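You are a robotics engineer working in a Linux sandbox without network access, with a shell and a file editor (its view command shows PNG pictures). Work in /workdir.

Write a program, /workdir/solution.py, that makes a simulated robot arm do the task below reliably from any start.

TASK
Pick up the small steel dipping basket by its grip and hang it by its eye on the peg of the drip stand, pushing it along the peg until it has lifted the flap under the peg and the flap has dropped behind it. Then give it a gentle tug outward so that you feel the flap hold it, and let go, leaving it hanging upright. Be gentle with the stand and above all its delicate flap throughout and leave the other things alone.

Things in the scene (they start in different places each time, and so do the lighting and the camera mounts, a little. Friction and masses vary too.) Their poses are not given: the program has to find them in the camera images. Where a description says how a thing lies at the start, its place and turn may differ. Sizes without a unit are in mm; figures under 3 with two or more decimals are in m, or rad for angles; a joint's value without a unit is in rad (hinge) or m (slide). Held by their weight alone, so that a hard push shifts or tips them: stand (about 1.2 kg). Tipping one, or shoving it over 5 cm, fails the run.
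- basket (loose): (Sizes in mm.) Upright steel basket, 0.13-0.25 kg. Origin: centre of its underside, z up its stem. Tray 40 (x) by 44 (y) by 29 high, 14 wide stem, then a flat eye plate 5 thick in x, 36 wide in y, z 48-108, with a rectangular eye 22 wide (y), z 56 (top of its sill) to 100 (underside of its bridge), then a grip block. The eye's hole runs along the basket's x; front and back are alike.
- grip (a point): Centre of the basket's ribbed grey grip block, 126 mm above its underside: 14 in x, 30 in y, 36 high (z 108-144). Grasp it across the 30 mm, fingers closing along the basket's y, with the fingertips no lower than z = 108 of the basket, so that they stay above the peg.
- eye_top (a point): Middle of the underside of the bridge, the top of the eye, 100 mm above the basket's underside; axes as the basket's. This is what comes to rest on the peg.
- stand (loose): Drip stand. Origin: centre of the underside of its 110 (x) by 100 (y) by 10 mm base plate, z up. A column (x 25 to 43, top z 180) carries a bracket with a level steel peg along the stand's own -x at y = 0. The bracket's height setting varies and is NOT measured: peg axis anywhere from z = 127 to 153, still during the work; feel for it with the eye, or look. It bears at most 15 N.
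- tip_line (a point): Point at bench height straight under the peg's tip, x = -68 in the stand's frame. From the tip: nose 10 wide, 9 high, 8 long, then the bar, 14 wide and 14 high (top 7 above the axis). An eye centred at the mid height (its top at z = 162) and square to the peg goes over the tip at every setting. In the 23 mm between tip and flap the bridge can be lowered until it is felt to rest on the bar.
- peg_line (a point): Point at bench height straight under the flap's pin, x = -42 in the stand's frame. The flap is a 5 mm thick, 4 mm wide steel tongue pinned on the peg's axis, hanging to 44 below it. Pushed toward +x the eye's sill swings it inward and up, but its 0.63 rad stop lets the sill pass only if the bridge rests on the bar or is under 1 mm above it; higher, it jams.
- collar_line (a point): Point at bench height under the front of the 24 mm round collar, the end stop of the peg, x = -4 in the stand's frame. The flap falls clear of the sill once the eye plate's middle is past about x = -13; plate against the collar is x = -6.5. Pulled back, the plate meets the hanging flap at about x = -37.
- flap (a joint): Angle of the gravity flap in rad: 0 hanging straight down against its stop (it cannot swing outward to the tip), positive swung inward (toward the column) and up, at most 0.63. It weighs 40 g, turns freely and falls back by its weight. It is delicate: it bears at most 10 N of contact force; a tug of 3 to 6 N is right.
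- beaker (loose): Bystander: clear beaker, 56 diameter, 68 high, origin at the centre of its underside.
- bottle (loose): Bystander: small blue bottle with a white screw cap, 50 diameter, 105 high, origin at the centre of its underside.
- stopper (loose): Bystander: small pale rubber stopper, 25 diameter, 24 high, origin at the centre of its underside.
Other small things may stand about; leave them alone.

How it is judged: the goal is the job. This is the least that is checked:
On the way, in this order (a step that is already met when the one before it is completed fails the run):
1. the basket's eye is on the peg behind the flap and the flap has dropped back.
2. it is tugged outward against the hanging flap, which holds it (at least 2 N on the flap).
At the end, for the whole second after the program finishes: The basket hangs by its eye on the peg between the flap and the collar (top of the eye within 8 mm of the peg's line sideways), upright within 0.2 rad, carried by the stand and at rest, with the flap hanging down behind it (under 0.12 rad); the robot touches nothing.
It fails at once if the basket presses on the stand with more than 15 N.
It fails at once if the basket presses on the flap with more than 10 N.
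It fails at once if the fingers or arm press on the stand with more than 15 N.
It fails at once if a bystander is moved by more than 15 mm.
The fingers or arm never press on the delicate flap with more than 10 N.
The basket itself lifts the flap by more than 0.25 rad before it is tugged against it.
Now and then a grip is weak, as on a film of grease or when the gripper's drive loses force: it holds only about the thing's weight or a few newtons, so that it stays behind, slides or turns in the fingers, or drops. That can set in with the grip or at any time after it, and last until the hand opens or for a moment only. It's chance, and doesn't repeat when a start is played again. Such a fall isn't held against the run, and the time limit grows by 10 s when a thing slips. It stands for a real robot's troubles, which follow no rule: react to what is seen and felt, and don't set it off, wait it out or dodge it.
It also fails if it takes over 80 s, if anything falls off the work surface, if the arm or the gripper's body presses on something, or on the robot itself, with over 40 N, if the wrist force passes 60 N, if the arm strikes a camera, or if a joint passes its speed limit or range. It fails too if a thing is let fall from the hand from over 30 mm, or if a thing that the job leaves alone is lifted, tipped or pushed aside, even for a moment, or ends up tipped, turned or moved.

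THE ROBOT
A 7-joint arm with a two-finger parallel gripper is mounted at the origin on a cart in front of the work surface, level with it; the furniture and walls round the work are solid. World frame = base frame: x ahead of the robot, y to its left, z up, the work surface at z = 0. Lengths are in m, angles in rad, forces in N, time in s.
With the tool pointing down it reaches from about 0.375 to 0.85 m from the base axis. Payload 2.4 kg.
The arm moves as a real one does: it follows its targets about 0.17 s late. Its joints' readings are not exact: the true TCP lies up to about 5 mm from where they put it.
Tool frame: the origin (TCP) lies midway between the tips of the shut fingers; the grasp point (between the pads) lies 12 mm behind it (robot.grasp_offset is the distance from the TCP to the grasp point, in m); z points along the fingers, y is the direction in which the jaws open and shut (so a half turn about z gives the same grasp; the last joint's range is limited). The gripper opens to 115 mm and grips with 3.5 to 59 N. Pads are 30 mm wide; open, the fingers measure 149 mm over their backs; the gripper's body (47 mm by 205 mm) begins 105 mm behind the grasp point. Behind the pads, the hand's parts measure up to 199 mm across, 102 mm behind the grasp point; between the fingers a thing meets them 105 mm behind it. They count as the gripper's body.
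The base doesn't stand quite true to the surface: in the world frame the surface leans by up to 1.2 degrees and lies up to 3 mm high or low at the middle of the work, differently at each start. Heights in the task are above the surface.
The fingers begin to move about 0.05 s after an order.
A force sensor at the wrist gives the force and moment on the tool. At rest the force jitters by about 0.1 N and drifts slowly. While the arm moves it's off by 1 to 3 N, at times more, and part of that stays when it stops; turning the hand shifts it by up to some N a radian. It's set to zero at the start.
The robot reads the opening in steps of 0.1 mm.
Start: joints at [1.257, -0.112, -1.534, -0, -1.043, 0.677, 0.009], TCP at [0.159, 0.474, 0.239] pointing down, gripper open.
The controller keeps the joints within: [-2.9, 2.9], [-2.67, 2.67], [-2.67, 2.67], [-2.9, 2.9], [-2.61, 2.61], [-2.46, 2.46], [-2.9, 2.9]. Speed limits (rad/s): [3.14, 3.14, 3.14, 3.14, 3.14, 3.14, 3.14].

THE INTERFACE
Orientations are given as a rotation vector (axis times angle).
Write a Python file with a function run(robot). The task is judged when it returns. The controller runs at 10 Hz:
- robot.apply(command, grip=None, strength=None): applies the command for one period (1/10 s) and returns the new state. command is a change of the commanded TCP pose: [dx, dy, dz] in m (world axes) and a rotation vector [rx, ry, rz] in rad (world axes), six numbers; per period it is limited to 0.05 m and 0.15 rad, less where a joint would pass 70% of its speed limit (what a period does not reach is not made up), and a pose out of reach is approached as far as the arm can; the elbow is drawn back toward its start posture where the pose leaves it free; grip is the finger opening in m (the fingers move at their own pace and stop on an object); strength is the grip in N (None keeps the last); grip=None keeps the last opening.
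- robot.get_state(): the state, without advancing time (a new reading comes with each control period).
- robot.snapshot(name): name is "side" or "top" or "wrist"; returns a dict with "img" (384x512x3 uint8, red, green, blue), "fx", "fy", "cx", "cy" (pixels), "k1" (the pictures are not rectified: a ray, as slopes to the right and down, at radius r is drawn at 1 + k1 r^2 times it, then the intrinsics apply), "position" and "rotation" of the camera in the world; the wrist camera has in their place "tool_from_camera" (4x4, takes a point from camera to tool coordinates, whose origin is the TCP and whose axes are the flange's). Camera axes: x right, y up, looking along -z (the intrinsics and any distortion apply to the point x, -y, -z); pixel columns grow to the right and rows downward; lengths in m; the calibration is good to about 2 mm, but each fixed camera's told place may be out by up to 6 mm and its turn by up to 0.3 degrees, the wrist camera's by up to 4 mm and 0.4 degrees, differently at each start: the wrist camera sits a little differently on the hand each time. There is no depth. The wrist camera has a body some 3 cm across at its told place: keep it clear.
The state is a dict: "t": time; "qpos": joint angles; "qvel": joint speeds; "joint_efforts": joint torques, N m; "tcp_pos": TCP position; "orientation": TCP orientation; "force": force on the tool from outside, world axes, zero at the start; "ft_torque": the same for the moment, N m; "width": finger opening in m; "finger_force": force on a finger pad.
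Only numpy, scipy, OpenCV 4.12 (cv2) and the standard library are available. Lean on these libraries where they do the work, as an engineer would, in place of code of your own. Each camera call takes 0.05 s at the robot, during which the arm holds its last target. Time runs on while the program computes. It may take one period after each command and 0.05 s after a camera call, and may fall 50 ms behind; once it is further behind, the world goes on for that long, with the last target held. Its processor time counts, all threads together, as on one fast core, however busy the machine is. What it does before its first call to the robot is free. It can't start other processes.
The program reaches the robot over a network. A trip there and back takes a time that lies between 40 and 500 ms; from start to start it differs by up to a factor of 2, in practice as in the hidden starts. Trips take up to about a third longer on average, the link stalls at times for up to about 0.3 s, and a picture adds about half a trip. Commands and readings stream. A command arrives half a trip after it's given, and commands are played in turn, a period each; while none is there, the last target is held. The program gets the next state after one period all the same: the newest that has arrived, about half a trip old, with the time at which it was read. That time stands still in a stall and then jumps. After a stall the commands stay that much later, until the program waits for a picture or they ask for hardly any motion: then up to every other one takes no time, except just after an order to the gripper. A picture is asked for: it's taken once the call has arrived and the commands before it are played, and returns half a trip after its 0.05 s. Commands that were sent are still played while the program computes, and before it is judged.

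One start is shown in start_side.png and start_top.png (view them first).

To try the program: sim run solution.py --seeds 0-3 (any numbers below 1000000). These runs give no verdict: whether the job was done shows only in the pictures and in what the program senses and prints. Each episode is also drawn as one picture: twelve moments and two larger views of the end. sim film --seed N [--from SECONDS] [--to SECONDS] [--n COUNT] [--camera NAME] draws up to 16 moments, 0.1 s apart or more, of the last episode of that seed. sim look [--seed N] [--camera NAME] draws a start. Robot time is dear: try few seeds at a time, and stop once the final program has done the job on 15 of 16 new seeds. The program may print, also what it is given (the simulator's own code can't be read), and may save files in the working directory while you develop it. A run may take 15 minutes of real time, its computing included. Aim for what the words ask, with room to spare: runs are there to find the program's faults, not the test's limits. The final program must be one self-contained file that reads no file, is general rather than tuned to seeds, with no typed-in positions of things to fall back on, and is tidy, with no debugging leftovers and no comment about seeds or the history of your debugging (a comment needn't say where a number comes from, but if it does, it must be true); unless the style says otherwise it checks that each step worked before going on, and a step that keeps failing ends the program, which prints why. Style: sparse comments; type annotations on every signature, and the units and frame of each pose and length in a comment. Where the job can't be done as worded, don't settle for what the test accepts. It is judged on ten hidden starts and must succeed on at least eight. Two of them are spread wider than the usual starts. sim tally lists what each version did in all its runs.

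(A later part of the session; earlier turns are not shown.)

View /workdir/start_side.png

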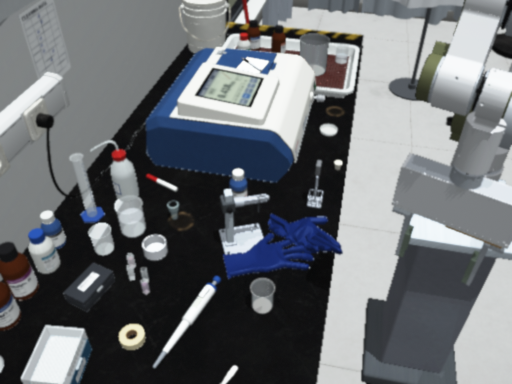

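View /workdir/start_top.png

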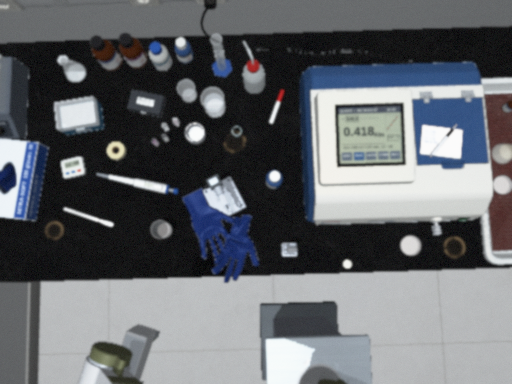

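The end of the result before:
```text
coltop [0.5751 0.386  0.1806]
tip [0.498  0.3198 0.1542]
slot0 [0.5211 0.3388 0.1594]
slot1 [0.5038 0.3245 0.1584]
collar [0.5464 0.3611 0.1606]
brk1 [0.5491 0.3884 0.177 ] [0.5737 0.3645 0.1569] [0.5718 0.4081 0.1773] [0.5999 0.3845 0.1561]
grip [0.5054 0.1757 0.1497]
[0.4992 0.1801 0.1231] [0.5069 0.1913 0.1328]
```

```bash
cd /workdir; cat > vis.py <<'E'
from __future__ import annotations

import itertools
from dataclasses import dataclass
from typing import Any, Callable

import cv2
import numpy as np
from scipy.optimize import least_squares
from scipy.spatial.transform import Rotation

cv2.setNumThreads(1)
Array = np.ndarray
MM = 1e-3


def transform(position: Any, rotvec: Any = (0.0, 0.0, 0.0)) -> Array:
    """4x4 pose from a position (m) and a rotation vector (rad)."""
    pose = np.eye(4)
    pose[:3, :3] = cv2.Rodrigues(np.array(rotvec, float))[0]
    pose[:3, 3] = position
    return pose


def carry(pose: Array, points: Any) -> Array:
    return np.asarray(points) @ pose[:3, :3].T + pose[:3, 3]


def unit(vectors: Array) -> Array:
    return vectors / (np.linalg.norm(vectors, axis=-1, keepdims=True) + 1e-12)


class Shape:
    """A union of boxes with rounded edges, kept as edge samples (m, the thing's own frame)."""

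    def __init__(self, boxes: list[tuple[float, ...]]) -> None:
        """Each box: x0, x1, y0, y1, z0, z1, edge radius (mm), and 1 if it rides with the bracket."""
        table = np.array(boxes, float)
        self.low, self.high = table[:, 0:6:2] * MM, table[:, 1:6:2] * MM
        self.radii, self.riding = table[:, 6] * MM, table[:, 7]
        rows = []
        for index, axis, s1, s2 in itertools.product(range(len(table)), range(3), (-1, 1), (-1, 1)):
            along, n1, n2 = np.roll(np.eye(3), -axis, axis=0) * [[1], [s1], [s2]]
            half = (self.high[index] - self.low[index]) / 2
            radius = self.radii[index]
            reach = half[axis] - (radius if radius < half.min() else 0)
            if radius >= half.min() and axis != 0:
                continue
            count = int(np.clip(round(2 * reach / 0.003), 1, 12))
            corner = self.low[index] + half + (n1 + n2) * (half - radius)
            for step in (np.arange(count) + 0.5) / count * 2 - 1:
                rows.append(np.r_[corner + along * step * reach, along, n1, n2, radius, self.riding[index]])
        edges = np.array(rows)
        true_edge = np.ones(len(edges), bool)
        for sign in (-1, 1):
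            probe = (edges[:, :3] + sign * 2e-4 * (edges[:, 6:9] - edges[:, 9:12]))[:, None]
            inside = ((probe > self.low) & (probe < self.high)).all(2)
            true_edge &= ~(inside & (edges[:, 13:] == self.riding)).any(1) | (edges[:, 12] > 0)
        self.edges = edges[true_edge]

    def outline(self, eye: Array, rise: float) -> tuple[Array, Array, Array]:
        """Edge points seen from `eye`, their directions, and whether they ride with the bracket."""
        points, along, n1, n2, radius, rides = np.split(self.edges, [3, 6, 9, 12, 13], axis=1)
        points = points + rides * [0, 0, rise]
        sight = eye - points
        facing = ((sight * n1).sum(1) > 0).astype(int) + ((sight * n2).sum(1) > 0)
        rim = unit(np.cross(sight, along))
        points = points + radius * rim * np.sign((rim * (n1 + n2)).sum(1, keepdims=True))
        keep = (facing == 1) | ((facing == 2) & (radius[:, 0] == 0))
        points, along, rides = points[keep], along[keep], rides[keep]
        shift = self.riding[:, None] * [0, 0, rise]
        inset = 1e-4 + 0.35 * self.radii[:, None]
        sight = (eye - points)[:, None] + 1e-9
        t0 = (self.low + shift + inset - points[:, None]) / sight
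        t1 = (self.high + shift - inset - points[:, None]) / sight
        enter, leave = np.minimum(t0, t1).max(2), np.maximum(t0, t1).min(2)
        seen = ~((enter < leave) & (leave > 0)).any(1)
        return points[seen], along[seen], rides[seen]


BASKET = Shape([
    (-7, 7, -15, 15, 108, 144, 4, 0),
    (-2.5, 2.5, 11, 18, 48, 108, 0, 0),
    (-2.5, 2.5, -18, -11, 48, 108, 0, 0),
    (-2.5, 2.5, -11, 11, 100, 108, 0, 0),
    (-2.5, 2.5, -11, 11, 48, 56, 0, 0),
    (-2.5, 2.5, -7, 7, 29, 48, 0, 0),
    (-20, 20, -22, 22, 0, 29, 0, 0),
])
STAND = Shape([
    (-55, 55, -50, 50, 0, 10, 0, 0),
    (25, 43, -9, 9, 10, 180, 0, 0),
    (17, 51, -17, 17, 124, 156, 4, 1),
    (-4, 17, -12, 12, 128, 152, 12, 1),
    (-38, -4, -7, 7, 133, 147, 0, 1),
    (-60, -38, 3, 7, 133, 147, 0, 1),
    (-60, -38, -7, -3, 133, 147, 0, 1),
    (-68, -60, -5, 5, 135.5, 144.5, 0, 1),
])


class View:
    """A wrist picture and the tool's pose (world frame, m) when it was taken."""

    def __init__(self, shot: dict[str, Any], tool: Array, width: float) -> None:
        self.tool = tool
        self.mount = np.array(shot["tool_from_camera"])
        self.focal = np.array([shot["fx"], shot["fy"]])
        self.centre = np.array([shot["cx"], shot["cy"]])
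        self.k1 = shot["k1"]
        self.rgb = shot["img"]
        # Steel stands out from both the black bench and blue things in the darkest channel.
        self.grey = self.rgb.min(axis=2).astype(np.float32)
        tone = cv2.GaussianBlur(np.sqrt(self.grey), (0, 0), 0.6)
        self.gradient = np.dstack([cv2.Scharr(tone, -1, *d, scale=1 / 32) for d in ((1, 0), (0, 1))])
        self.clear = np.zeros(self.grey.shape, np.uint8)
        self.clear[3:-3, 3:-3] = 1
        gap = width / 2
        hand = [((-0.017, 0.017), (s * (gap - 0.002), s * (gap + 0.02)), (-0.11, 0.002)) for s in (-1, 1)]
        for box in hand + [((-0.027, 0.027), (-0.11, 0.11), (-0.15, -0.115))]:
            corners = self.project(carry(np.linalg.inv(self.mount), list(itertools.product(*box))))
            cv2.fillConvexPoly(self.clear, cv2.convexHull(corners.round().astype(np.int32)), 0)

    def project(self, points: Array) -> Array:
        """Pixels of points given in the camera's frame (m)."""
        slopes = points[..., :2] * [1, -1] / np.maximum(-points[..., 2:], 1e-3)
        return slopes * (1 + self.k1 * np.minimum((slopes**2).sum(-1, keepdims=True), 2)) * self.focal + self.centre


def sample(image: Array, pixels: Array) -> Array:
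    return cv2.remap(image, pixels.astype(np.float32), None, cv2.INTER_LINEAR)


def match_edges(view: View, shape: Shape, camera_from_thing: Array, rise: float, reach: float) -> tuple[Array, ...]:
    """Pairs each visible model point with an image edge within `reach` pixels across it."""
    points, along, rides = shape.outline(np.linalg.inv(camera_from_thing)[:3, 3], rise)
    pixels = view.project(carry(camera_from_thing, points))
    tangent = view.project(carry(camera_from_thing, points + along * MM)) - pixels
    normal = unit(tangent)[:, ::-1] * [1, -1]
    offsets = np.arange(-reach - 0.5, reach + 0.6, 0.5)
    gradient = sample(view.gradient, pixels[:, None] + offsets[:, None] * normal[:, None])
    across = np.abs((gradient * normal[:, None]).sum(2))
    peak = (across[:, 1:-1] >= across[:, :-2]) & (across[:, 1:-1] > across[:, 2:])
    peak &= (across > np.maximum(0.9 * np.linalg.norm(gradient, axis=2), 0.2))[:, 1:-1]
    merit = peak * np.sqrt(across[:, 1:-1]) * np.exp(-((offsets[1:-1] / reach) ** 2))
    best = merit.argmax(1) + 1
    before, at, after = (across[np.arange(len(best)), best + i] for i in (-1, 0, 1))
    offset = offsets[best] + 0.25 * (before - after) / np.minimum(before - 2 * at + after, -1e-6)
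    usable = sample(view.clear, pixels[:, None])[:, 0] > 0
    found = merit.max(1) > 0
    weight = found * np.minimum(at / 0.8, 1) * np.sqrt(np.minimum(np.linalg.norm(tangent, axis=1), 1))
    offset = np.where(found, offset, reach)
    points = points - rides * [0, 0, rise]
    return tuple(a[usable] for a in (points, rides, normal, pixels + offset[:, None] * normal, weight, offset))


@dataclass
class Estimate:
    pose: Array  # m, world frame
    rise: float = 0.0  # m, the bracket above its middle setting
    score: float = 0.0  # share of the model's visible edges found in the pictures


def fit(shape: Shape, views: list[View], guess: Estimate, spread: Any, reaches: tuple[float, ...],
        slack: float = 0.002) -> Estimate:
    """Fits a shape to the pictures' edges; the result is as the last view sees it.

    `spread`: prior deviations of place (m) and turn (rad), in the thing's frame, and of rise (m).
    `slack`: how far (m) the earlier cameras may be from their told places.
    """
    sigma = np.r_[spread, np.full(3 * len(views) - 3, slack)]
    cameras = [np.linalg.inv(view.tool @ view.mount) for view in views]

    def unpack(x: Array) -> tuple[Array, float, list[Array]]:
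        x = x * sigma
        pose = guess.pose @ transform(x[:3], x[3:6])
        seen = [camera @ pose for camera in cameras]
        for i, shift in enumerate(x[7:].reshape(-1, 3)):
            seen[i][:3, 3] += shift
        return pose, guess.rise + x[6], seen

    def match(x: Array, reach: float) -> list[tuple[Array, ...]]:
        _, rise, seen = unpack(x)
        return [match_edges(view, shape, pose, rise, reach) for view, pose in zip(views, seen)]

    def residuals(x: Array, matches: list[tuple[Array, ...]], reach: float) -> Array:
        _, rise, seen = unpack(x)
        parts = [x]
        for view, pose, (points, rides, normal, target, weight, offset) in zip(views, seen, matches):
            miss = ((view.project(carry(pose, points + rides * [0, 0, rise])) - target) * normal).sum(1)
            parts.append(miss * weight / np.hypot(1, offset / (0.4 * reach)))
        return np.concatenate(parts)

    x = np.zeros(len(sigma))
    for reach in reaches:
        x = least_squares(residuals, x, args=(match(x, reach), reach), max_nfev=2, x_scale=100.0).x
    offsets = np.concatenate([m[5] for m in match(x, 2.0)])
    pose, rise, _ = unpack(x)
    return Estimate(pose, rise, float(np.exp(-offsets**2).sum() / max(len(offsets), 40)))
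E
cat > dbg.py <<'E'
import numpy as np,cv2,pickle
from scipy.spatial.transform import Rotation as R
np.set_printoptions(precision=4,suppress=True,linewidth=160)
def overlay(S,view,shape,est,size=500,pad=12,r=None):
    T=np.linalg.inv(view.tool@view.mount)@est.pose
    pts,_,_=shape.outline(np.linalg.inv(T)[:3,3],est.rise)
    px=view.project(S.carry(T,pts)); c=(px.min(0)+px.max(0))/2; r=r or min((px.max(0)-px.min(0)).max()/2+pad,250)
    k=size/2/r; M=np.array([[k,0,size/2-k*c[0]],[0,k,size/2-k*c[1]]])
    im=cv2.warpAffine(view.rgb[...,::-1].copy(),M,(size,size),flags=cv2.INTER_CUBIC)
    ok=S.sample(view.clear,px[:,None])[:,0]
    for p,o in zip(px,ok): cv2.circle(im,tuple(int(v) for v in np.round((M@np.r_[p,1]))),1,(0,0,255) if o else (0,255,255),-1)
    return im
def sheet(L,f='m.png',n=3):
    L=list(L)
    while len(L)%n: L.append(L[0]*0)
    cv2.imwrite(f,np.vstack([np.hstack(L[i:i+n]) for i in range(0,len(L),n)]))
def show(e): return f"{e.pose[:3,3]*1e3} {R.from_matrix(e.pose[:3,:3]).as_euler('xyz')} rise {e.rise*1e3:.1f} score {e.score:.2f}"
E
cat > t1.py <<'E'
from dbg import *; import vis as S,time
sh,log=pickle.load(open('d/p1.pkl','rb'))
V=[S.View(c,S.transform(c['st']['tcp_pos'],c['st']['orientation']),c['st']['width']) for c in sh[3:]]
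g=S.Estimate(S.transform([.5493,.3639,0],[0,0,.708]),0.012)
sp=[.01,.01,.005,.012,.012,.1,.01]
t=time.time();e=S.fit(S.STAND,[V[i] for i in (0,1,6,8,9,10,11,7)],g,sp,(5,4,3,2,2));print(show(e),time.time()-t)
L=[]
for i in (7,9,11,2,10):
    f=S.fit(S.STAND,[V[i]],e,[.003,.003,.001,.003,.003,.01,.0005],(4,3,2,2));print(i,show(f)); L.append(overlay(S,V[i],S.STAND,f))
g=S.Estimate(S.transform([.5045,.177,0],[0,0,-1.1]))
e=S.fit(S.BASKET,[V[i] for i in (0,1,2,3,4,5,8,9)],g,sp,(5,4,3,2,2));print(show(e))
for i in (9,0,3,5):
    f=S.fit(S.BASKET,[V[i]],e,[.003,.003,.001,.003,.003,.01,.0005],(4,3,2,2));print(i,show(f)); L.append(overlay(S,V[i],S.BASKET,f))
sheet(L)
E
python3 t1.py
```

View /workdir/m.png

```text
[545.2261 363.7352   0.3776] [0.0075 0.0108 0.7078] rise 10.1 score 0.52 0.1637265682220459
7 [544.9489 363.6545   0.2075] [0.0089 0.012  0.704 ] rise 10.4 score 0.53
9 [546.0185 362.3838   1.4566] [0.0092 0.0129 0.7213] rise 11.0 score 0.53
11 [548.7716 364.4618  -0.0216] [0.0085 0.0109 0.7171] rise 9.6 score 0.54
2 [544.1644 362.6863   0.1849] [0.0085 0.0102 0.709 ] rise 10.2 score 0.48
10 [546.8115 363.3701   0.4418] [0.0072 0.0102 0.7179] rise 10.2 score 0.39
[503.1641 172.997    1.6032] [-0.0122  0.0036 -1.1883] rise 0.0 score 0.48
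9 [504.4605 168.5772   2.4257] [-0.0122  0.0044 -1.1921] rise 0.0 score 0.60
0 [503.4418 172.4223   1.5616] [-0.0121  0.0034 -1.1905] rise 0.0 score 0.58
3 [504.6234 173.5535   1.655 ] [-0.0122  0.0031 -1.1928] rise 0.0 score 0.64
5 [499.5583 172.2716   1.6439] [-0.0126  0.0049 -1.1913] rise 0.0 score 0.61
```

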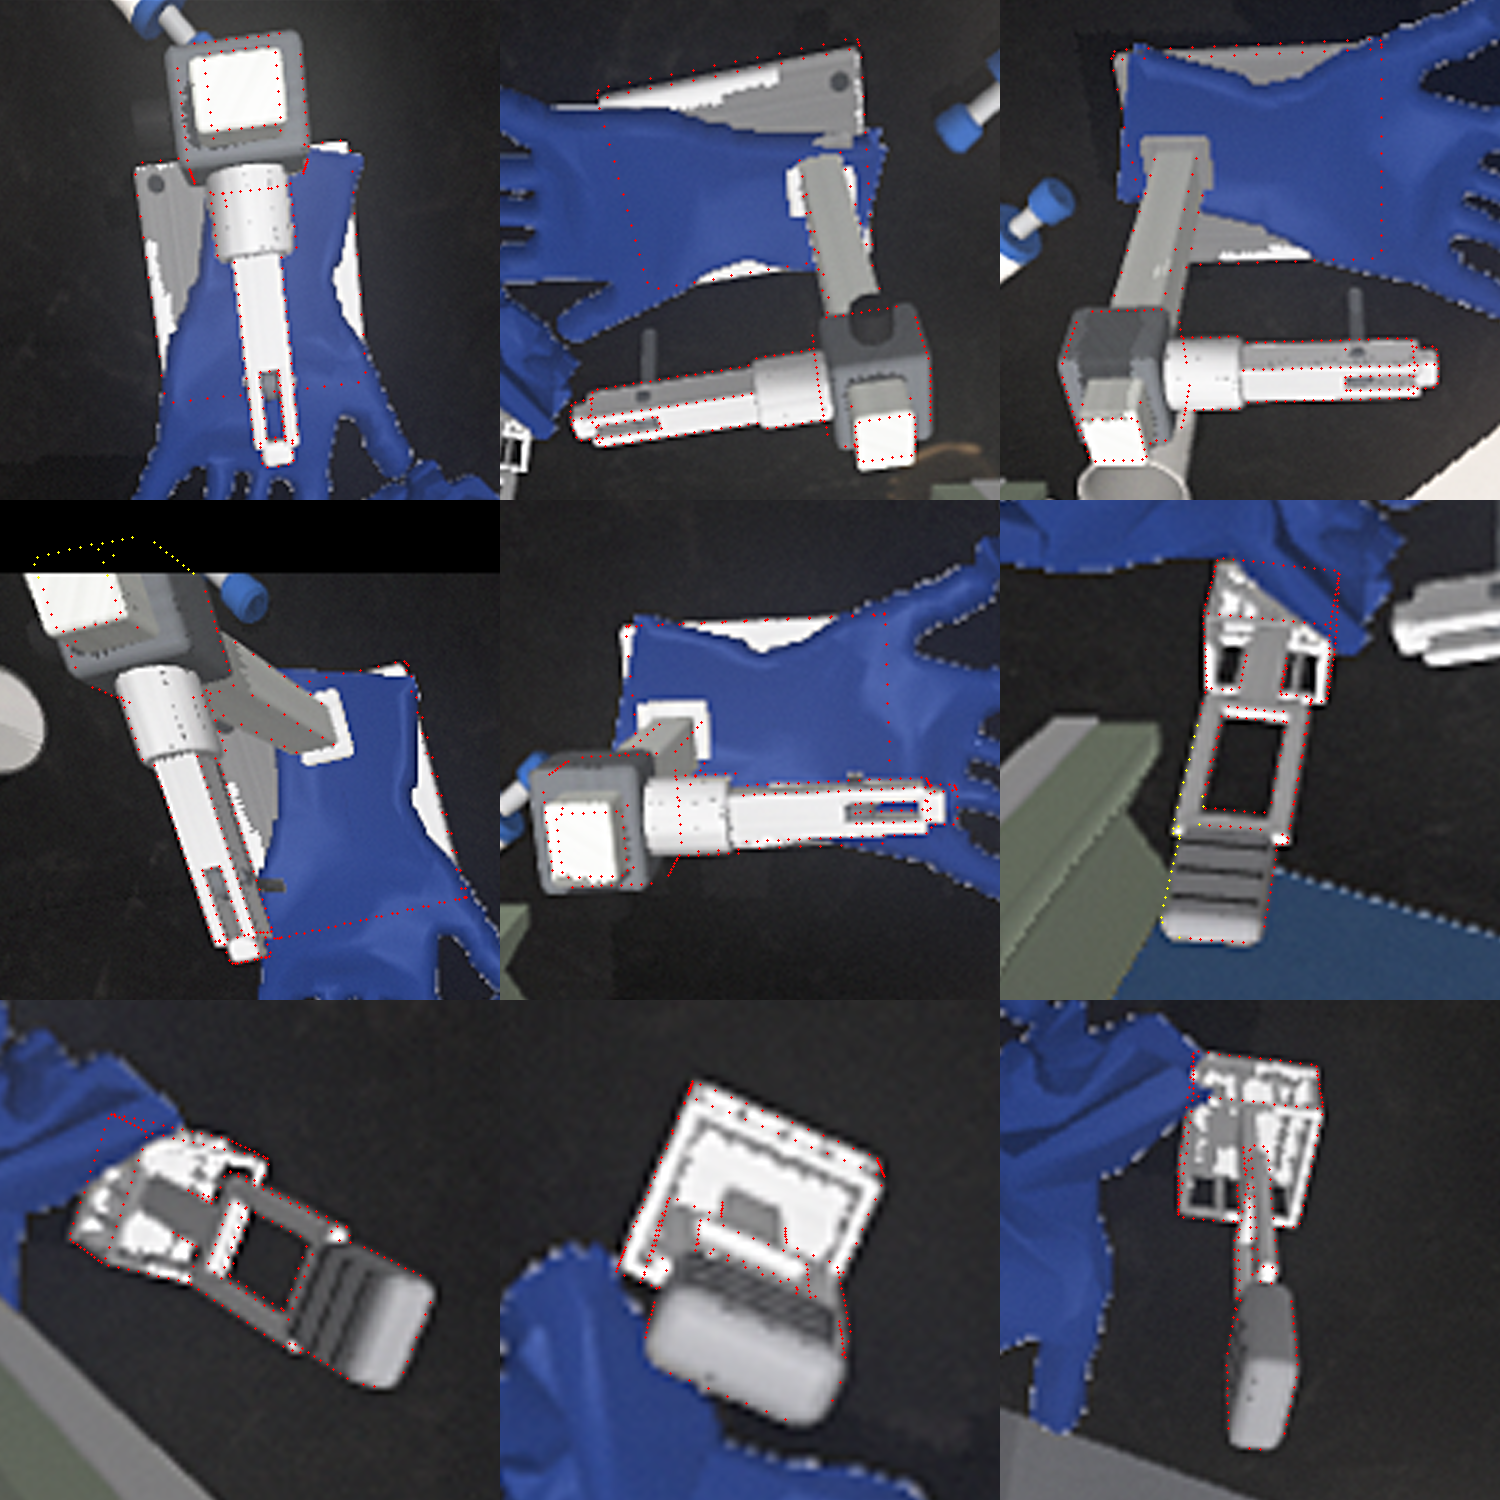

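```bash
cd /workdir; cat > t2.py <<'E'
from dbg import *; import vis as S,time
sh,log=pickle.load(open('d/p1.pkl','rb'))
V=[S.View(c,S.transform(c['st']['tcp_pos'],c['st']['orientation']),c['st']['width']) for c in sh[3:]]
def mk(d): return S.Shape([(-55,55,-50,50,0,10,0,0),(25,43,-d['cy'],d['cy'],10,180,0,0),(d['b0'],d['b1'],-d['by'],d['by'],140-d['bl'],140+d['bh'],d['br'],1),
 (-4,d['b0'],-12,12,128,152,12,1),(d['s'],-4,-7,7,133,147,0,1),(-60,d['s'],d['sw'],7,133,147,0,1),(-60,d['s'],-7,-d['sw'],133,147,0,1),(-68,-60,-5,5,135.5+d['n'],144.5+d['n'],0,1)])
d=dict(cy=11,b0=20,b1=50,by=18,bl=16,bh=16,br=4,s=-38,sw=3,n=0)
g=S.Estimate(S.transform([.5452,.3637,0],[0,0,.708]),0.010)
I=(0,1,2,5,6,7,8,9,10,11)
sp=[.01,.01,.005,.012,.012,.1,.01]
for it in range(3):
    m=mk(d); e=S.fit(m,[V[i] for i in I],g,sp,(4,3,2,2));print(show(e))
    F=[S.fit(m,[V[i]],e,[.003,.003,.002,.003,.003,.01,.0005],(5,4,3,2,2)) for i in I]
    def sc(d):
        m=mk(d);o=[]
        for i,f in zip(I,F):
            r=S.match_edges(V[i],m,np.linalg.inv(V[i].tool@V[i].mount)@f.pose,f.rise,2.0);o.append(np.exp(-r[5]**2/.5))
        return np.concatenate(o).mean()
    for k in d:
        vs=[d[k]+x for x in np.arange(-3,3.1,.5) if k not in('br','sw') or d[k]+x>0.4]; s=[sc({**d,k:v}) for v in vs]; d[k]=float(vs[np.argmax(s)])
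    print(d,max(s))
sheet([overlay(S,V[i],mk(d),f) for i,f in zip(I,F)][1:])
E
python3 t2.py
```

View /workdir/m.png

```text
[544.8874 361.799   -1.1927] [0.0045 0.0133 0.7158] rise 9.6 score 0.46
{'cy': 11.5, 'b0': 20.0, 'b1': 51.5, 'by': 18.5, 'bl': 16.5, 'bh': 16.0, 'br': 3.5, 's': -39.0, 'sw': 3.0, 'n': -1.0} 0.5334291209513623
[544.5472 362.0113  -2.0923] [0.0051 0.0129 0.7182] rise 10.3 score 0.51
{'cy': 11.5, 'b0': 20.0, 'b1': 51.5, 'by': 18.5, 'bl': 16.5, 'bh': 16.0, 'br': 3.5, 's': -38.5, 'sw': 3.0, 'n': -0.5} 0.5486685849502193
[544.5383 362.0366  -2.147 ] [0.0052 0.0128 0.7184] rise 10.3 score 0.52
{'cy': 11.5, 'b0': 20.0, 'b1': 51.5, 'by': 18.5, 'bl': 16.0, 'bh': 16.0, 'br': 3.0, 's': -38.5, 'sw': 3.0, 'n': -0.5} 0.5519050109993728
```

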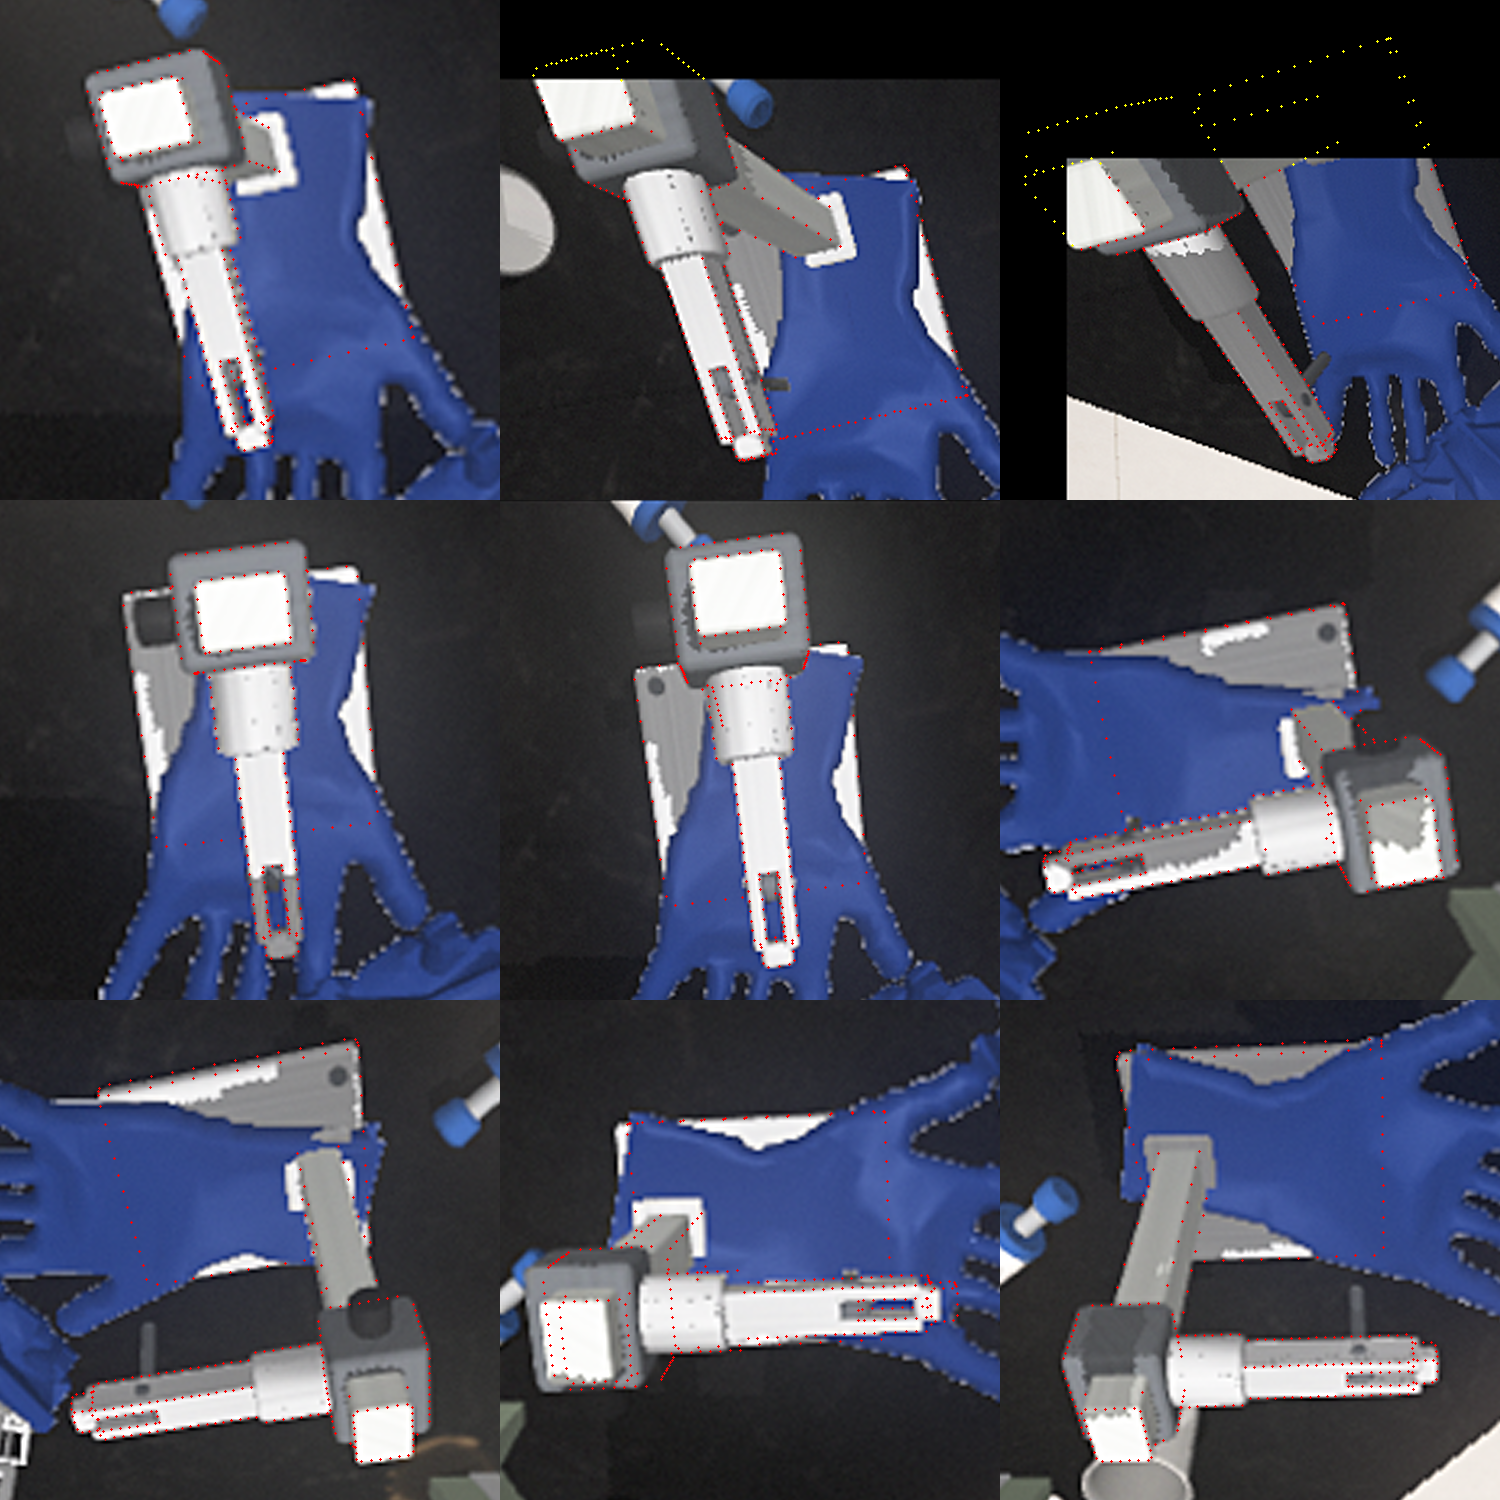

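```bash
cd /workdir; python3 - <<'E'
s=open('vis.py').read()
s=s.replace("(25, 43, -9, 9, 10, 180, 0, 0)","(25, 43, -11, 11, 10, 180, 0, 0)").replace("(17, 51, -17, 17, 124, 156, 4, 1)","(19.5, 51, -18, 18, 124, 156, 3, 1)").replace("(-4, 17, -12","(-4, 19.5, -12")
s=s.replace("(-38, -4,","(-38.5, -4,").replace("(-60, -38,","(-60, -38.5,")
i=s.index("def sample(")
s=s[:i]+'''def sample(image: Array, pixels: Array) -> Array:
    return cv2.remap(image, pixels.astype(np.float32), None, cv2.INTER_LINEAR)


def match_edges(view: View, shape: Shape, seen: Array, rise: float, reach: float, search: int) -> tuple[Array, ...]:
    """Pairs each visible model point with an image edge within `reach` pixels across it.

    `seen` is the thing's pose in the camera's frame (m). The outline is first shifted
    as a whole, by up to `search` pixels, to where it covers the most edges.
    """
    points, along, rides = shape.outline(np.linalg.inv(seen)[:3, 3], rise)
    pixels = view.project(carry(seen, points))
    tangent = view.project(carry(seen, points + along * MM)) - pixels
    normal = unit(tangent)[:, ::-1] * [1, -1]
    usable = sample(view.clear, pixels[:, None])[:, 0] > 0
    importance = usable * np.sqrt(np.minimum(np.linalg.norm(tangent, axis=1), 1))

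    def strength(steps: Array) -> Array:
        gradient = sample(view.gradient, pixels[:, None] + steps)
        across = np.abs(gradient[..., 0] * normal[:, :1] + gradient[..., 1] * normal[:, 1:])
        return across * (across > 0.9 * np.hypot(gradient[..., 0], gradient[..., 1]))

    if search:
        shifts = np.mgrid[-search:search + 1, -search:search + 1].reshape(2, -1).T
        cover = importance @ np.sqrt(np.minimum(strength(shifts), 1.5))
        pixels = pixels + shifts[np.argmax((cover + 1) * (1 - 0.1 * (shifts**2).sum(1) / search**2))]
    offsets = np.arange(-reach - 0.5, reach + 0.6, 0.5)
    across = strength(offsets[:, None] * normal[:, None])
    inner = across[:, 1:-1]
    peak = (inner >= across[:, :-2]) & (inner > across[:, 2:]) & (inner > 0.2)
    merit = peak * np.sqrt(inner) * np.exp(-((offsets[1:-1] / reach) ** 2))
    best = merit.argmax(1) + 1
    before, at, after = (across[np.arange(len(best)), best + i] for i in (-1, 0, 1))
    found = merit.max(1) > 0
    offset = offsets[best] + 0.25 * (before - after) / np.minimum(before - 2 * at + after, -1e-6)
    offset = np.where(found, offset, reach)
    weight = found * importance * np.minimum(at / 0.8, 1) / np.hypot(1, offset / (0.4 * reach))
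    points = points - rides * [0, 0, rise]
    return tuple(a[usable] for a in (points, rides, normal, pixels + offset[:, None] * normal, weight, offset))


@dataclass
class Estimate:
    pose: Array  # m, world frame
    rise: float = 0.0  # m, the bracket above its middle setting
    score: float = 0.0  # share of the model's visible edges found in the pictures


def fit(shape: Shape, views: list[View], guess: Estimate, spread: Any, search: int = 6,
        slack: float = 0.001) -> Estimate:
    """Fits a shape to the pictures' edges and returns it as the last view sees it.

    `spread`: prior deviations of place (m) and turn (rad) in the thing's frame, and of rise (m).
    `slack`: deviation (m) of each view's camera place; the mount adds a larger, shared one.
    """
    sigma = np.r_[spread, np.full(3, 2.5 * slack), np.full(3 * len(views), slack)]
    cameras = [np.linalg.inv(view.camera) for view in views]

    def unpack(x: Array) -> tuple[float, list[Array]]:
        x = x * sigma
        pose = guess.pose @ transform(x[:3], x[3:6])
        seen = [camera @ pose for camera in cameras]
        for one, shift in zip(seen, x[10:].reshape(-1, 3)):
            one[:3, 3] += x[7:10] + shift
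        return guess.rise + x[6], seen

    def match(x: Array, reach: float, shift: int) -> list[tuple[Array, ...]]:
        rise, seen = unpack(x)
        return [match_edges(view, shape, pose, rise, reach, shift) for view, pose in zip(views, seen)]

    def residuals(x: Array, matches: list[tuple[Array, ...]]) -> Array:
        rise, seen = unpack(x)
        parts = [x]
        for view, pose, (points, rides, normal, target, weight, _) in zip(views, seen, matches):
            miss = view.project(carry(pose, points + rides * [0, 0, rise])) - target
            parts.append((miss * normal).sum(1) * weight)
        return np.concatenate(parts)

    x = np.zeros(len(sigma))
    for reach, shift in ((3.5, search), (3.0, search // 2), (2.5, 0), (2.0, 0), (1.5, 0)):
        x = least_squares(residuals, x, args=(match(x, reach, shift),), max_nfev=2, x_scale=100.0).x
    offsets = np.concatenate([matched[-1] for matched in match(x, 2.0, 0)])
    rise, seen = unpack(x)
    return Estimate(views[-1].camera @ seen[-1], rise, float(np.exp(-offsets**2).sum() / max(len(offsets), 40)))


def propose(shape: Shape, views: list[View], centre: Array, base: Array, levels: tuple[tuple[float, ...], ...],
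            turn: float, count: int) -> list[Estimate]:
    """Likely poses on the bench: matches the shape's sections against the views' visual hull.

    `centre` (m, world frame) is the middle of the area searched, `base` the shape's pose (m) at
    zero place and heading, `levels` groups of heights (m), `turn` the range of headings (rad).
    """
    cell = 0.0025
    grid = np.dstack(np.meshgrid(np.arange(-0.3, 0.3, cell), np.arange(-0.4, 0.4, cell))) + centre[:2]
    patch = np.dstack(np.meshgrid(*[np.arange(-36, 37) * cell] * 2))

    def at_height(places: Array, z: float) -> Array:
        return np.dstack([places, np.full(places.shape[:2], z)]).astype(np.float32)

    def hull(z: float) -> Array:
        steel, clear = [], []
        for view in views:
            pixels = view.project(carry(np.linalg.inv(view.camera), at_height(grid, z)))
            clear.append(sample(view.clear, pixels))
            steel.append(np.where(clear[-1], sample(view.steel, pixels), 1))
        return (np.min(steel, axis=0) * (np.sum(clear, axis=0) >= 2)).astype(np.float32)

    def template(z: float) -> Array:
        local = carry(np.linalg.inv(base), at_height(patch, z))[:, :, None]
        inside = ((local >= shape.low) & (local <= shape.high)).all(3).any(2)
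        gap = cv2.distanceTransform((~inside).astype(np.uint8), cv2.DIST_L2, 3) * cell
        ring = (gap > 0.004) & (gap < 0.014)
        return (inside / inside.sum() - ring / ring.sum()).astype(np.float32)

    layers = [(np.max([hull(z) for z in group], axis=0), template(float(np.mean(group)))) for group in levels]
    headings = np.arange(0, turn, np.pi / 18)
    scores = []
    for heading in headings:
        spin = cv2.getRotationMatrix2D((36, 36), -np.degrees(heading), 1)
        scores.append(np.mean([cv2.filter2D(solid, -1, cv2.warpAffine(kernel, spin, kernel.shape))
                               for solid, kernel in layers], axis=0))
    top, which = np.max(scores, axis=0), np.argmax(scores, axis=0)
    found = []
    for _ in range(count):
        _, value, _, (column, row) = cv2.minMaxLoc(top)
        pose = transform([*grid[row, column], 0], [0, 0, headings[which[row, column]]])
        found.append(Estimate(pose @ base, 0.0, value))
        cv2.circle(top, (column, row), 8, -1, -1)
    return found
'''
s=s.replace("""        self.focal =""","""        self.camera = tool @ self.mount
        self.focal =""")
s=s.replace("""        tone = cv2.Gauss""","""        self.steel = np.clip((self.grey - np.percentile(self.grey, 25) - 15) / 30, 0, 1).astype(np.float32)
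        tone = cv2.Gauss""")
open('vis.py','w').write(s)
E
cat > arm.py <<'E'


def pointing_down(position: Any, heading: float) -> Array:
    """Tool pose (m, world frame) with the fingers down and the camera on the `heading` side (rad)."""
    return transform(position, [0, 0, heading]) @ transform([0, 0, 0], [0, np.pi, 0])


def heading_of(pose: Array) -> float:
    return float(np.arctan2(pose[1, 0], pose[0, 0]))


class Arm:
    """Keeps track of the commanded TCP pose; poses are 4x4, in m, in the world frame."""

    def __init__(self, robot: Any) -> None:
        self.robot = robot
        self.state = robot.get_state()
        self.target = self.pose

    @property
    def pose(self) -> Array:
        return transform(self.state["tcp_pos"], self.state["orientation"])

    def step(self, target: Array | None = None, **gripper: float) -> None:
        target = self.target if target is None else target
        turn = Rotation.from_matrix(target[:3, :3] @ self.target[:3, :3].T).as_rotvec()
        self.state = self.robot.apply(np.r_[target[:3, 3] - self.target[:3, 3], turn], **gripper)
        self.target = target

    def wait(self, periods: int) -> None:
        for _ in range(periods):
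            self.step()

    def move(self, goal: Array, speed: float = 0.25) -> None:
        """Straight, eased move at a mean `speed` (m/s)."""
        start = self.target
        shift = goal[:3, 3] - start[:3, 3]
        turn = Rotation.from_matrix(goal[:3, :3] @ start[:3, :3].T).as_rotvec()
        periods = int(max(np.linalg.norm(shift) / speed, np.linalg.norm(turn) / 0.9) / 0.1) + 2
        for u in np.arange(1, periods + 1) / periods:
            u = u * u * (3 - 2 * u)
            target = transform([0, 0, 0], u * turn) @ start
            target[:3, 3] = start[:3, 3] + u * shift
            self.step(target)

    def look(self) -> View:
        self.wait(3)
        shot = self.robot.snapshot("wrist")
        for _ in range(8):
            self.step()
            if np.abs(self.state["qvel"]).max() < 0.01:
                break
        return View(shot, self.pose, self.state["width"])


def survey(arm: Arm) -> tuple[Array, list[View]]:
    shot = arm.robot.snapshot("top")
    top = transform(shot["position"], shot["rotation"])
    centre = top[:3, 3] - top[:3, 2] * top[2, 3] / top[2, 2]
    views = []
    for offset in ([-0.10, 0.22, 0.56], [0.06, 0.06, 0.58], [-0.10, -0.12, 0.56]):
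        place = centre + offset
        aim = unit(centre + [-0.03, 0.03, 0.1] - place)
        tilt = Rotation.align_vectors([aim], [[0, 0, -1]])[0].as_rotvec()
        pose = transform(place, tilt) @ pointing_down([-0.083, 0, -0.19], 0.0)
        arm.move(pose)
        views.append(arm.look())
        arm.target = arm.pose
    return centre, views
E
cat > rec.py <<'E'

import pickle as _pk, time as _tm, traceback as _tb
class _Rec:
    def __init__(s,r): s.r=r; s.grasp_offset=r.grasp_offset; s.log=[]; s.shots=[]; s.c=np.zeros(3)
    def get_state(s): return s.r.get_state()
    def apply(s,c,**k):
        st=s.r.apply(c,**k); s.c=s.c+np.array(c[:3]); s.log.append(dict(st,c=s.c,k=k)); return st
    def snapshot(s,n):
        c=s.r.snapshot(n); s.shots.append(dict(c,name=n,i=len(s.log))); return c
_VIEWS=[];_FITS=[]
_vi=View.__init__
def _vinit(s,shot,tool,width): _vi(s,shot,tool,width); s.id=len(_VIEWS); _VIEWS.append((shot,tool,width))
View.__init__=_vinit
_fit=fit
def fit(shape,views,guess,spread,*a,**k):
    e=_fit(shape,views,guess,spread,*a,**k)
    _FITS.append(dict(shape='BASKET' if shape is BASKET else 'STAND',views=[v.id for v in views],guess=(guess.pose,guess.rise),spread=spread,a=a,k=k,out=(e.pose,e.rise,e.score),t=_R.log[-1]['t']))
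    return e
_run=run
def run(robot):
    global _R
    np.set_printoptions(precision=4,suppress=True,linewidth=160)
    _R=_Rec(robot)
    try: _run(_R)
    except Exception: print(_tb.format_exc())
    f='d/r_%d.pkl'%(_tm.time()*10%1e7)
    _pk.dump(dict(views=_VIEWS,fits=_FITS,log=_R.log,shots=[c for c in _R.shots if c['name']!='wrist']),open(f,'wb')); print('saved',f)
E
cat > e1.py <<'E'

def run(robot):
    arm=Arm(robot); robot.snapshot('side')
    centre,views=survey(arm); print(centre,arm.state['t'])
    for shape,levels,turn in ((BASKET,((0.135,),(0.118,),(0.02,)),np.pi),(STAND,((0.17,),(0.13,0.14,0.15)),2*np.pi)):
        for c in propose(shape,views,centre,np.eye(4),levels,turn,4):
            e=fit(shape,views,c,[.01,.01,.005,.012,.012,.2,.01],4)
            print(c.pose[:2,3],round(heading_of(c.pose),2),round(c.score,2),'|',e.pose[:3,3],round(heading_of(e.pose),2),round(e.rise,4),round(e.score,2))
        arm.step();arm.step(); print(arm.state['t'])
E
cat vis.py arm.py e1.py rec.py > x.py; sim run x.py --seeds 3-6
```

```text
seed 3: ran (8.27 s, 0.72 s of it while the program computed)
  peaks (forces smoothed over 0.04 s; joint_speed as a share of its limit): {'wrist_N': 2.18, 'joint_speed': 0.47}
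  printed:
    [0.574  0.1798 0.    ] 5.7
    [0.4315 0.1698] 0.52 0.7 | [ 0.4335  0.1695 -0.0041] 0.61 -0.0 0.53
    [0.6065 0.2723] 2.27 0.46 | [0.6049 0.275  0.008 ] 2.28 0.0 0.24
    [0.6765 0.3048] 1.05 0.45 | [ 0.6742  0.3077 -0.0001] 1.0 0.0 0.26
    [0.324  0.3423] 1.57 0.42 | [0.3248 0.3386 0.0053] 1.64 0.0 0.11
    6.2167
    [0.6415 0.2798] 0.7 0.8 | [ 0.6423  0.2789 -0.0043] 0.68 -0.0066 0.6
    [0.6915 0.2798] 2.44 0.63 | [ 0.6955  0.2772 -0.0088] 2.41 -0.0073 0.23
    [0.6915 0.3223] -2.44 0.63 | [ 0.6972  0.3228 -0.0042] -2.47 0.0025 0.34
    [0.644  0.3273] -0.87 0.62 | [ 0.648   0.3251 -0.0056] -0.85 0.0145 0.19
    6.8333
    saved d/r_2174238.pkl
seed 4: ran (8.44 s, 0.7 s of it while the program computed)
  peaks (forces smoothed over 0.04 s; joint_speed as a share of its limit): {'wrist_N': 2.26, 'joint_speed': 0.48}
  printed:
    [0.5996 0.1697 0.    ] 5.9167
    [0.6021 0.2547] 0.35 0.42 | [ 0.6019  0.2541 -0.0056] 0.38 0.0 0.18
    [ 0.3371 -0.0953] 2.44 0.38 | [ 0.3312 -0.0909  0.    ] 2.8 0.0 0.06
    [0.3296 0.5022] 0.7 0.38 | [ 0.3305  0.4977 -0.0007] 0.74 0.0 0.04
    [ 0.6621 -0.1603] 0.0 0.38 | [ 0.661  -0.1582  0.0093] -0.06 0.0 0.12
    6.425
    [0.6346 0.2722] 0.35 0.67 | [ 0.6307  0.2685 -0.0027] 0.4 0.0046 0.67
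    [0.6471 0.2547] 1.05 0.56 | [ 0.6447  0.2581 -0.0069] 1.04 -0.0016 0.13
    [0.6946 0.3022] -2.62 0.54 | [ 0.6967  0.2999 -0.0015] -2.67 0.0063 0.32
    [0.6346 0.2947] -0.35 0.53 | [ 0.6323  0.2952 -0.0022] -0.33 -0.0027 0.12
    7.025
    saved d/r_2174244.pkl
seed 5: ran (8.4 s, 0.7 s of it while the program computed)
  peaks (forces smoothed over 0.04 s; joint_speed as a share of its limit): {'wrist_N': 2.38, 'joint_speed': 0.48}
  printed:
    [0.5857 0.1765 0.    ] 5.8667
    [0.4432 0.0815] 0.7 0.6 | [ 0.4447  0.083  -0.0015] 0.71 0.0 0.66
    [0.3282 0.3415] 1.57 0.46 | [ 0.3279  0.3363 -0.0032] 1.56 0.0 0.09
    [0.5507 0.229 ] 1.57 0.41 | [ 0.5529  0.2289 -0.0038] 1.63 0.0 0.2
    [0.6032 0.2615] 1.92 0.4 | [0.6056 0.2596 0.0011] 2.03 0.0 0.26
    6.3583
    [0.5707 0.244 ] 0.52 0.84 | [ 0.5693  0.2455 -0.0039] 0.51 -0.0089 0.69
    [0.6207 0.2865] -2.27 0.63 | [ 0.6227  0.2875 -0.0017] -2.31 0.0025 0.18
    [0.6157 0.2315] 2.09 0.62 | [ 0.617   0.23   -0.0041] 2.09 0.0047 0.18
    [0.6307 0.2665] -2.97 0.62 | [ 0.6323  0.2664 -0.0012] -2.96 0.0038 0.2
    6.9583
    saved d/r_2174246.pkl
seed 6: ran (7.93 s, 0.7 s of it while the program computed)
  peaks (forces smoothed over 0.04 s; joint_speed as a share of its limit): {'wrist_N': 2.39, 'joint_speed': 0.47}
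  printed:
    [0.573  0.1705 0.    ] 5.4417
    [0.443 0.128] 0.0 0.78 | [0.4397 0.1262 0.0037] 0.07 0.0 0.65
    [0.5205 0.2655] 0.0 0.49 | [ 0.5257  0.2675 -0.0002] -0.05 -0.0 0.21
    [0.393 0.028] 2.79 0.45 | [0.3965 0.0335 0.0035] 2.77 -0.0 0.06
    [0.318  0.3355] 1.57 0.41 | [ 0.3213  0.3284 -0.0019] 1.62 -0.0 0.11
    5.95
    [0.513  0.2555] 0.7 0.66 | [0.5103 0.253  0.0071] 0.65 0.0067 0.39
    [ 0.673  -0.1295] 1.57 0.54 | [ 0.6665 -0.1371  0.0013] 1.57 0.0098 0.14
    [ 0.6805 -0.0645] -1.75 0.53 | [ 0.6734 -0.0653  0.005 ] -1.74 0.0074 0.09
    [0.523  0.3055] -1.05 0.53 | [0.5257 0.3063 0.0026] -1.08 -0.0 0.18
    6.5417
    saved d/r_2174244.pkl
seed 3 drawn, picture: /workdir/pics/film_6_3.png
seed 4 drawn, picture: /workdir/pics/film_6_4.png
seed 5 drawn, picture: /workdir/pics/film_6_5.png
seed 6 drawn, picture: /workdir/pics/film_6_6.png
4 run
```

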